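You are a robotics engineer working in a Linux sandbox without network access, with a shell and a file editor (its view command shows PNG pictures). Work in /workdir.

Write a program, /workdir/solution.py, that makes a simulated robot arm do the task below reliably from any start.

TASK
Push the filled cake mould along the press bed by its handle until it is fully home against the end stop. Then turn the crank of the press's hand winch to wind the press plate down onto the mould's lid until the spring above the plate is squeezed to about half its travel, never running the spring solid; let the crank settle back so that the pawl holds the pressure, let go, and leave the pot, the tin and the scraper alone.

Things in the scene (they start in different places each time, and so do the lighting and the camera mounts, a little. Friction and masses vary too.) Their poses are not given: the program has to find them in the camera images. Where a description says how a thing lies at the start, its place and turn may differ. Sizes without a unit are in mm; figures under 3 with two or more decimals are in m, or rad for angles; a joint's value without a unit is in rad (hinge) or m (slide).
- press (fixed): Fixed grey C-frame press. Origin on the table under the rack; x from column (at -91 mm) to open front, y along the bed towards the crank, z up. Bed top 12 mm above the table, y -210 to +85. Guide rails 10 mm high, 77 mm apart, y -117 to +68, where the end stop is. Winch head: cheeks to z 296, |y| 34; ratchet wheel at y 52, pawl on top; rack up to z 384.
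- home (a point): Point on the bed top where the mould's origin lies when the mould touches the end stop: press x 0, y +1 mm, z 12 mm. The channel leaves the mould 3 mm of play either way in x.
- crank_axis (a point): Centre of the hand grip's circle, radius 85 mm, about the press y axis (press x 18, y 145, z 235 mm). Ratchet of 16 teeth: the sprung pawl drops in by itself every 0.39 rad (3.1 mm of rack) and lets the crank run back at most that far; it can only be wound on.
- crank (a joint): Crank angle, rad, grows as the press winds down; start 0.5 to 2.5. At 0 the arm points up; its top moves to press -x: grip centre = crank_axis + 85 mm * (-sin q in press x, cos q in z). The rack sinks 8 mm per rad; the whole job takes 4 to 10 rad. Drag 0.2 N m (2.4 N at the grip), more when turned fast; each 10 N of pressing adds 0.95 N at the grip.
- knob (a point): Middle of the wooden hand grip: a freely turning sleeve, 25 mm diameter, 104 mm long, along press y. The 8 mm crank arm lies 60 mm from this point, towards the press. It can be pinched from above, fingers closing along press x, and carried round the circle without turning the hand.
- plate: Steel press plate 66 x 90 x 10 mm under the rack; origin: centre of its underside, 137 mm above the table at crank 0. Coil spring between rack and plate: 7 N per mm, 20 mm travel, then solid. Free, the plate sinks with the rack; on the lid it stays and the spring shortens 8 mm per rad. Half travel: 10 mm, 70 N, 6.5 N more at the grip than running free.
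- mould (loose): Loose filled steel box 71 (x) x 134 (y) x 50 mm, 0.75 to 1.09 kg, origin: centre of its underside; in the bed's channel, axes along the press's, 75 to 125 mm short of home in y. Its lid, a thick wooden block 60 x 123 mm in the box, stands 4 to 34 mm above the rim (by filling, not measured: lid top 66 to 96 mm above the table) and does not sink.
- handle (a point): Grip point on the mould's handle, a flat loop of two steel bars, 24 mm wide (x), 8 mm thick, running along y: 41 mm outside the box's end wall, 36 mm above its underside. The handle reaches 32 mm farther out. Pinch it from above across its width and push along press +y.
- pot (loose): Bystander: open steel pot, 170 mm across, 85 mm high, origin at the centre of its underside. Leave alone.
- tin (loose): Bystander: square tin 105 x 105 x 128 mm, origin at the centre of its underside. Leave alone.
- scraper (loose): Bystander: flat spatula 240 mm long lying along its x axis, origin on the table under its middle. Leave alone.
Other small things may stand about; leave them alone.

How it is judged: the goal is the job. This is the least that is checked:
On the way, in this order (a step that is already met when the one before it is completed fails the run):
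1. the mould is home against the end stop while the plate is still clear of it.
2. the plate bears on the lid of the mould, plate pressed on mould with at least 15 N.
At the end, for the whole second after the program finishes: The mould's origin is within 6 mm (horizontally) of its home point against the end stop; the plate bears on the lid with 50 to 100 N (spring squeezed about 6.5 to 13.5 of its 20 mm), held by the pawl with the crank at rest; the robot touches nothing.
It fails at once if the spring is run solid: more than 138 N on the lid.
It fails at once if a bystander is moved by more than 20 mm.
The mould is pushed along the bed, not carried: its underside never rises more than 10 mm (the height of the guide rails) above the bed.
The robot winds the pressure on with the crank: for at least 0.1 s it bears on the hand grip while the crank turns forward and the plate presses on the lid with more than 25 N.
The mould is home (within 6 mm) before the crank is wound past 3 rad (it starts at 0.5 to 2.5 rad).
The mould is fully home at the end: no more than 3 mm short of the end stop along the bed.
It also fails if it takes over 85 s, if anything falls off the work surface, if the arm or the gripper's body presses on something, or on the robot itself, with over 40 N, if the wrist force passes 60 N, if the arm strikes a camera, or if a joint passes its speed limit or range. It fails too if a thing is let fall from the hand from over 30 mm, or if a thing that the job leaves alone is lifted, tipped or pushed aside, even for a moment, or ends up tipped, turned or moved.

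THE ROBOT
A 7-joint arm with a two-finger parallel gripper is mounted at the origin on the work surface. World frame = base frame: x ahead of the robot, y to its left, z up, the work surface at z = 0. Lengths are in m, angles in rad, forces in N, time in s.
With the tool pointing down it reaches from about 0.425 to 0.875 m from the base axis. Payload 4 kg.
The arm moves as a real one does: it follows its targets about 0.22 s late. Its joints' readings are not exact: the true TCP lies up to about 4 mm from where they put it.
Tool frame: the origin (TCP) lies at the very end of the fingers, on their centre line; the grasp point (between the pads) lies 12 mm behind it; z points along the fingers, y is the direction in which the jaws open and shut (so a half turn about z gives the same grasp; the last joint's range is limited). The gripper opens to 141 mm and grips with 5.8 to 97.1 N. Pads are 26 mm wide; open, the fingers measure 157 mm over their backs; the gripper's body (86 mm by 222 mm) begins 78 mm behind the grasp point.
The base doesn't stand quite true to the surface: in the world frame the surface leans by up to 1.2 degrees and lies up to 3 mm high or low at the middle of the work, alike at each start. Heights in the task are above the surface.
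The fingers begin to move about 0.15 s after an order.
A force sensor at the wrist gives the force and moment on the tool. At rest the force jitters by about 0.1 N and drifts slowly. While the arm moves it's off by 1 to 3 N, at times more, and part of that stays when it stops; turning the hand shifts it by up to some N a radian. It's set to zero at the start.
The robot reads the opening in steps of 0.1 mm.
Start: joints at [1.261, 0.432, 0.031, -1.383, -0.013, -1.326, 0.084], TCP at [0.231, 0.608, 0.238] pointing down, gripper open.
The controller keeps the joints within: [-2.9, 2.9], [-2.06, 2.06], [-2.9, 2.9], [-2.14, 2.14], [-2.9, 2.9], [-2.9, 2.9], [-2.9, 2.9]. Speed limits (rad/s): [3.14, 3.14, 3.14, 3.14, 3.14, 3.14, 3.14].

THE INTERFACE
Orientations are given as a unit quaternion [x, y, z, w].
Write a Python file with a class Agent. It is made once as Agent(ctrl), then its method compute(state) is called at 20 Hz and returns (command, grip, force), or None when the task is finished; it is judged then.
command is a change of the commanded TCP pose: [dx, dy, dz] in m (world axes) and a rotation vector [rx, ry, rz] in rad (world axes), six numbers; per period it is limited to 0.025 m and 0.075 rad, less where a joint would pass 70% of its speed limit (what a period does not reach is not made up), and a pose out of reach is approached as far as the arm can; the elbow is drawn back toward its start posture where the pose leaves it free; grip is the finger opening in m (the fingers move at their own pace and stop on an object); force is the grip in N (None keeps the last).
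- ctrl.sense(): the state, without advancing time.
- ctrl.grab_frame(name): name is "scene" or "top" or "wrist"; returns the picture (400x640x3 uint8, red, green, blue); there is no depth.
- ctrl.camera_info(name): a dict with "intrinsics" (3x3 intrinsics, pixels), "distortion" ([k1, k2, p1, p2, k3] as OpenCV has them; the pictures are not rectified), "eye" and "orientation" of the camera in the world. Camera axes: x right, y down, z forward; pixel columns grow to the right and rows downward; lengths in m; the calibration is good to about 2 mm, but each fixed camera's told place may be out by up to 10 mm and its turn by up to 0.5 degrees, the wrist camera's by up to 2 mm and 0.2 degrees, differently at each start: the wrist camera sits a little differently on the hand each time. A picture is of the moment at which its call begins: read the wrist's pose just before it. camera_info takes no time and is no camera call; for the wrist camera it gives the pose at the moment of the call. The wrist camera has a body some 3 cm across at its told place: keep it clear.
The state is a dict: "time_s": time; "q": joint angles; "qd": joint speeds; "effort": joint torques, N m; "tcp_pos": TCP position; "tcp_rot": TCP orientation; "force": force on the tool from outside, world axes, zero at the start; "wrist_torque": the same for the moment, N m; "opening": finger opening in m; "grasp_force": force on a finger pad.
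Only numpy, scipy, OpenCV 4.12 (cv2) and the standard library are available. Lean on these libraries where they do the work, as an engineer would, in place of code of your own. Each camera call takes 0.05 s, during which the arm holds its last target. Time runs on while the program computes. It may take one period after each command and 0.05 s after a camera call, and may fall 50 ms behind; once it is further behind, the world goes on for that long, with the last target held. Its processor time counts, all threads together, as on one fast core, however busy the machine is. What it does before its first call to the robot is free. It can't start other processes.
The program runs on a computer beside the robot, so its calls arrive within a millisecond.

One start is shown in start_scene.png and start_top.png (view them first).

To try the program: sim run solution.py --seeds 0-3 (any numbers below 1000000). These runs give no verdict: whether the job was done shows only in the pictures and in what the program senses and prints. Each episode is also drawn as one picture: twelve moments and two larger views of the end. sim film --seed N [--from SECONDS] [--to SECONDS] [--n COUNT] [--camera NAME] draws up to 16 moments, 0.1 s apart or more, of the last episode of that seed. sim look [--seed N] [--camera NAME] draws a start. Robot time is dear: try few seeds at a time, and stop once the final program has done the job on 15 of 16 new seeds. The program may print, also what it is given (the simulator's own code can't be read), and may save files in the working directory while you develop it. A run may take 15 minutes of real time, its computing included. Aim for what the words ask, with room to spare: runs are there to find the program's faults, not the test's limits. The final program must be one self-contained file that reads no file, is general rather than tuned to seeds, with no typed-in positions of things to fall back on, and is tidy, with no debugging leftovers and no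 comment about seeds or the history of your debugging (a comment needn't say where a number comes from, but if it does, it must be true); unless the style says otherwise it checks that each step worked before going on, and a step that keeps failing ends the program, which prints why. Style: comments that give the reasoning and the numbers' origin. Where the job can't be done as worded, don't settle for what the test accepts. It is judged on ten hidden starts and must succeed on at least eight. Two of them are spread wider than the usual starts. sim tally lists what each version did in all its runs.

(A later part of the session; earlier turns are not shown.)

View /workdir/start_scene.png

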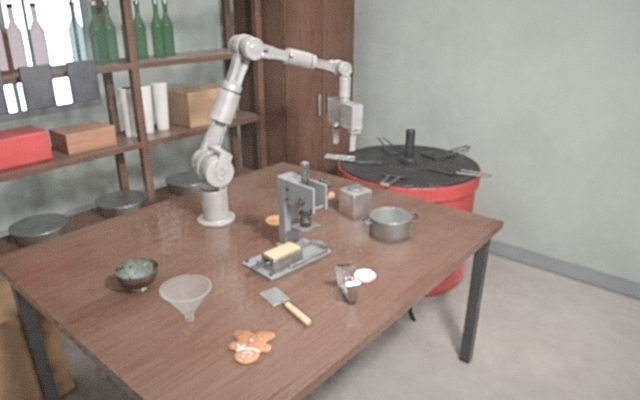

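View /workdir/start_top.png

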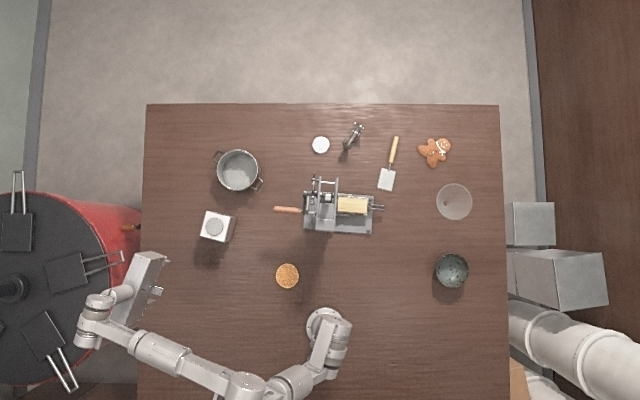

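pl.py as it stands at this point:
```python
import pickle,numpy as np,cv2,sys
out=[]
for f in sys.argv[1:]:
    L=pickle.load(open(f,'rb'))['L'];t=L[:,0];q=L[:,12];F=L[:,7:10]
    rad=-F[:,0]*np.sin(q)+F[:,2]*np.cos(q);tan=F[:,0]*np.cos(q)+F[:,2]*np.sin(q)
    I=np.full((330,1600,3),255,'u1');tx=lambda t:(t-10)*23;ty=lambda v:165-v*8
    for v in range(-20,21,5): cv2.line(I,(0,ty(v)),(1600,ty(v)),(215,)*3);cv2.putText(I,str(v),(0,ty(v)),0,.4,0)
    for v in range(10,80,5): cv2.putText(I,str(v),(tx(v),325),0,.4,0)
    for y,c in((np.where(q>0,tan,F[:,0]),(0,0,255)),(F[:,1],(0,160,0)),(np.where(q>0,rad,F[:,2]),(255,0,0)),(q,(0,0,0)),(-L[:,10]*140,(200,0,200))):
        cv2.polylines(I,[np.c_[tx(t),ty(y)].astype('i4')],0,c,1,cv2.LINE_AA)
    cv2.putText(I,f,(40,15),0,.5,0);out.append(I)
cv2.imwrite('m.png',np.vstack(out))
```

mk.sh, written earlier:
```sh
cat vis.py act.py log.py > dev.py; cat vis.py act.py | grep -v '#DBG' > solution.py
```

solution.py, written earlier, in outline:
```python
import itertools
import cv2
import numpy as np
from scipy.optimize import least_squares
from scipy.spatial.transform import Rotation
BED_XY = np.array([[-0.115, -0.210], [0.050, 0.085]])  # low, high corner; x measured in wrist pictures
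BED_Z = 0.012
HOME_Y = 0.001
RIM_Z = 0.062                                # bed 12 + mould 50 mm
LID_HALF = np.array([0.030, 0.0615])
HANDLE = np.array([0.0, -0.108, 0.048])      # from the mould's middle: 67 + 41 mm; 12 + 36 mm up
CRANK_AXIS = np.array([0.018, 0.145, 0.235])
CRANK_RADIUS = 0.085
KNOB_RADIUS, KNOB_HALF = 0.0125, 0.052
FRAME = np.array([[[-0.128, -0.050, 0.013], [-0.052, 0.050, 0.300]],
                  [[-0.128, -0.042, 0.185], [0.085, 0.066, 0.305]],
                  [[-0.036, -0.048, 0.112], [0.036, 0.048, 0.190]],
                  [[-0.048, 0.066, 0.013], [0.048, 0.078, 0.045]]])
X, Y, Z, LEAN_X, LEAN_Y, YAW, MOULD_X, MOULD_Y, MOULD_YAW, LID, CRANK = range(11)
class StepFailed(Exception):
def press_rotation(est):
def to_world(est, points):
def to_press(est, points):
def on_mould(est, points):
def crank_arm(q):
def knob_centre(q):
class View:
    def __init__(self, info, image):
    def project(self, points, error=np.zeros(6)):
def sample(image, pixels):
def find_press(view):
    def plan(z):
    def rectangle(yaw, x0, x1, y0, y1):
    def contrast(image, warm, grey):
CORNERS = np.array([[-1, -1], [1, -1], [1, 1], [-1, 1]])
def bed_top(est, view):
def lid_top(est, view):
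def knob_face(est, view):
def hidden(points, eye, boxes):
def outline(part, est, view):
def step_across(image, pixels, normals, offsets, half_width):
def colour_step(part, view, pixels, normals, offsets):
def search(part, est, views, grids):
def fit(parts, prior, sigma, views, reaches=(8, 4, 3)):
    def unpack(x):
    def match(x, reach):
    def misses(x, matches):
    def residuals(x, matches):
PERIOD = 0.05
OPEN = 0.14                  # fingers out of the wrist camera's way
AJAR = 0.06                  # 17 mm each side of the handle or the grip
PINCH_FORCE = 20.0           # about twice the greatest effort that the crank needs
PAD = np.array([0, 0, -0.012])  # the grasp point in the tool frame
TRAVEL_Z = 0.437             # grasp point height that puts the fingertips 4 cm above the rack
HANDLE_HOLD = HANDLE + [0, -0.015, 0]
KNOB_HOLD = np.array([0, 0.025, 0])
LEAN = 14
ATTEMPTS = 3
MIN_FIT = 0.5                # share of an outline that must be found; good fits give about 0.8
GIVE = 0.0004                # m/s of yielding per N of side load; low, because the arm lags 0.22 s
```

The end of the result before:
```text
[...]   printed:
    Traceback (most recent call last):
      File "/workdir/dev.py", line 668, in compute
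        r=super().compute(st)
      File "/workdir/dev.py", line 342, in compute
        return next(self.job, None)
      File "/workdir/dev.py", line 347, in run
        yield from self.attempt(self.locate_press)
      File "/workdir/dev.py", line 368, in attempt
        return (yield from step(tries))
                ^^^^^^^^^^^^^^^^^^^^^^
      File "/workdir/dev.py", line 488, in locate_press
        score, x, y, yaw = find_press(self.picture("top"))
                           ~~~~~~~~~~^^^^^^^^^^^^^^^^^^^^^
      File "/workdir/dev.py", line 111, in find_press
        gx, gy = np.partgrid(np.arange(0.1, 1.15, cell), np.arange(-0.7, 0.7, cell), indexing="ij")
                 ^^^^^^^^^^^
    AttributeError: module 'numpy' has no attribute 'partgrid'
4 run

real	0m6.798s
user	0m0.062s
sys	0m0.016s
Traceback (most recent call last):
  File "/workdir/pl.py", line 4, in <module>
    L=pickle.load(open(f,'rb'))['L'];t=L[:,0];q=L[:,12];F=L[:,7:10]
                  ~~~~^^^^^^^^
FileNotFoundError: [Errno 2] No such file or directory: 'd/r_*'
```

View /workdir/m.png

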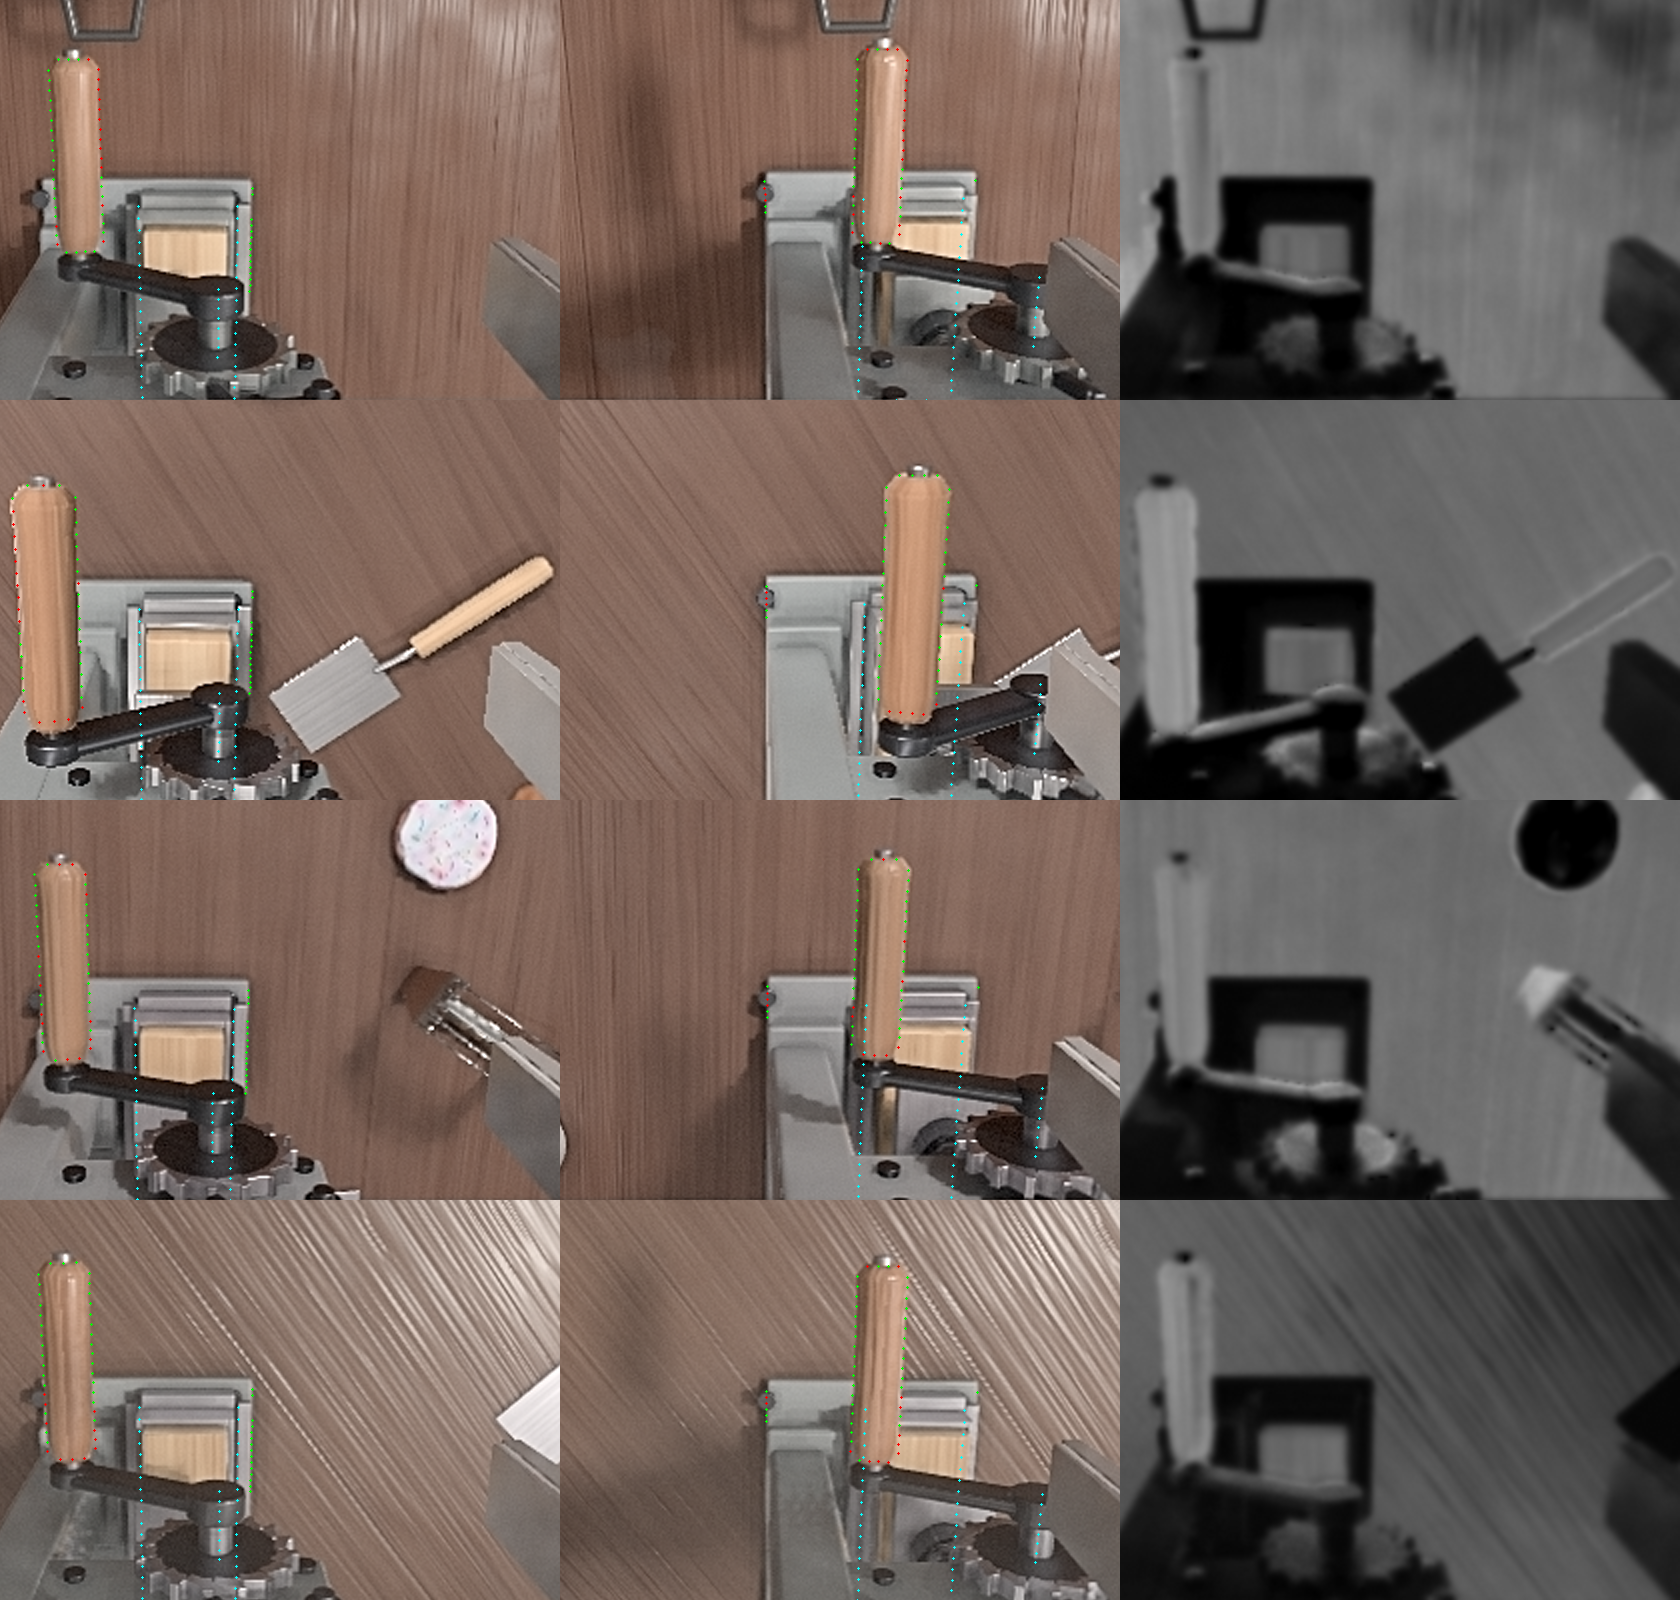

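```bash
cd /workdir; sed -i 's/partgrid/meshgrid/' vis.py; sh mk.sh; python3 -c "
from solution import *
import glob,pickle
c=pickle.load(open(glob.glob('d/s_*')[0],'rb'))['top'][0]
for f in sorted(glob.glob('tops/*')): print(np.round(np.array(find_press(View(c,cv2.imread(f)[...,::-1])))*[1,1,1,57.3],2).tolist(),end=' ')
" && sim run dev.py --seeds 100-103 && python3 pl.py d/r_*
```

View /workdir/m.png

```text
[1.2, 0.56, -0.08, 3.0] [1.16, 0.59, -0.17, -39.0] [1.06, 0.61, -0.22, -3.0] [1.12, 0.56, -0.01, 15.0] [1.17, 0.63, -0.13, -18.0] [1.04, 0.63, -0.15, -12.0] [0.91, 0.66, 0.01, -3.0] [0.94, 0.52, 0.06, 6.0] [1.11, 0.51, 0.03, -6.0] [1.16, 0.56, -0.03, -15.0] [1.02, 0.6, 0.02, -18.0] [1.16, 0.63, -0.02, -24.0] [1.14, 0.6, 0.1, -9.0] [1.18, 0.44, -0.15, -39.0] [0.82, 0.59, -0.08, -3.0] [1.05, 0.52, -0.03, 6.0] [1.19, 0.57, 0.01, -3.0] [1.1, 0.59, -0.0, -6.0] [1.14, 0.66, -0.02, -9.0] [1.16, 0.51, 0.07, -6.0] [1.07, 0.59, -0.04, -24.0] [1.12, 0.54, -0.02, 15.0] [1.12, 0.51, 0.01, 9.0] [1.03, 0.65, -0.06, -12.0] seed 100: ran (60.65 s, 0.9 s of it while the program computed)
  peaks (forces smoothed over 0.04 s; joint_speed as a share of its limit): {'wrist_N': 19.48, 'joint_speed': 0.33}
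  printed:
    bed [-0.0033 -0.0139  0.0008  0.0051 -0.0019  0.0069] 1.0
    mould [ 0.5478 -0.0622 -0.0015 -0.008   0.003  -0.4792  0.0001 -0.0963 -0.0003  0.0986  1.5   ] 0.7692307692307693
    home True 0.0006706194720522141
    lid 0.1116477991729876 0.028021365820193354 0.09562643335279425 0.09856748196726776
    move 39.7 [ 6.3 11.2] [ 0.25  0.16  0.08 -1.42 -0.02 -1.56 -0.75]
    crank [ 0.5454 -0.0675 -0.0015 -0.0071  0.002  -0.4791  0.      0.001   0.      0.0956  1.8229] 0.8
    peak 5.17169583090072 6.540264939859075 6.543495572802323 geo 10.97439793521282 felt 10.58862289515203 3.1692026088699476
    rest 6.413965605479152 0.13078029829956606 9.938158196627455
    Done: mould home, pawl holding about 9.9 mm of squeeze
    /workdir/d/r_0.44085.pk
seed 101: ran (60.07 s, 0.92 s of it while the program computed)
  peaks (forces smoothed over 0.04 s; joint_speed as a share of its limit): {'wrist_N': 15.42, 'joint_speed': 0.35}
  printed:
    bed [-0.0002 -0.0057 -0.0021  0.0011 -0.0007  0.0104] 1.0
    mould [ 0.5563  0.0676  0.0013 -0.0024  0.0017  0.5124 -0.0008 -0.0808 -0.0017  0.0857  1.5   ] 0.9142857142857143
    home True -0.0008655473805188885
    lid 0.10377723410249938 0.026278675521629845 0.08949855858086952 0.085679485399428
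    crank [ 0.5593  0.0642  0.0011 -0.0015  0.0018  0.5157  0.      0.001   0.      0.0895  2.4467] 0.8260869565217391
    peak 5.937680177391311 7.325663103256523 7.332932522719205 geo 11.162018762623156 felt 10.493376917492666 3.1451072303739207
    rest 7.191623011695765 0.12303954111873061 10.031542674435634
    Done: mould home, pawl holding about 10.0 mm of squeeze
    /workdir/d/r_0.42656.pk
seed 102: ran (65.8 s, 0.8 s of it while the program computed)
  peaks (forces smoothed over 0.04 s; joint_speed as a share of its limit): {'wrist_N': 20.08, 'joint_speed': 0.33}
  printed:
    bed [0.0004 0.007  0.0023 0.0016 0.0018 0.0646] 1.0
    mould [ 0.4357 -0.023  -0.003  -0.0083 -0.0133 -0.0646  0.0007 -0.1027 -0.0048  0.0721  1.5   ] 0.944
    home True 0.000600311827129732
    lid 0.086535903127165 0.029345942163165623 0.06918996096399938 0.07213722395078748
    crank [ 0.437  -0.0248 -0.0005 -0.0066 -0.0108 -0.069   0.      0.001   0.      0.0692  2.4999] 0.7666666666666667
    peak 8.476254879500079 10.074556675147592 10.08038009489687 geo 12.833001723174334 felt 14.042318825909836 2.87302401008899
    rest 9.928335802711585 0.1108587602434814 11.61664738569205
    Done: mould home, pawl holding about 11.6 mm of squeeze
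    /workdir/d/r_0.42468.pk
seed 103: ran (65.33 s, 0.88 s of it while the program computed)
  peaks (forces smoothed over 0.04 s; joint_speed as a share of its limit): {'wrist_N': 18.38, 'joint_speed': 0.34}
  printed:
    bed [ 0.0025  0.0198 -0.0004  0.0029  0.0006 -0.0153] 1.0
    mould [ 0.5353  0.0359 -0.0003 -0.0098 -0.0055 -0.2966 -0.0021 -0.0948 -0.0117  0.0742  1.5   ] 0.8482142857142857
    home True 0.00034756391526467867
    lid 0.08753126414874766 0.02628155983955283 0.07324970430919484 0.07419786060824685
    crank [ 0.5356  0.0306 -0.0005 -0.009  -0.0052 -0.2956  0.      0.001   0.      0.0732  1.3886] 0.7555555555555555
    peak 7.968786961350647 9.289158511750143 9.29255059667131 geo 10.590109082565306 felt 11.150961798073185 2.8011048753064287
    rest 9.152383117109915 0.12030423803925983 9.468769246074146
    Done: mould home, pawl holding about 9.5 mm of squeeze
    /workdir/d/r_0.43304.pk
seed 100 drawn, picture: /workdir/pics/film_19_100.png
seed 101 drawn, picture: /workdir/pics/film_19_101.png
seed 102 drawn, picture: /workdir/pics/film_19_102.png
seed 103 drawn, picture: /workdir/pics/film_19_103.png
4 run
```

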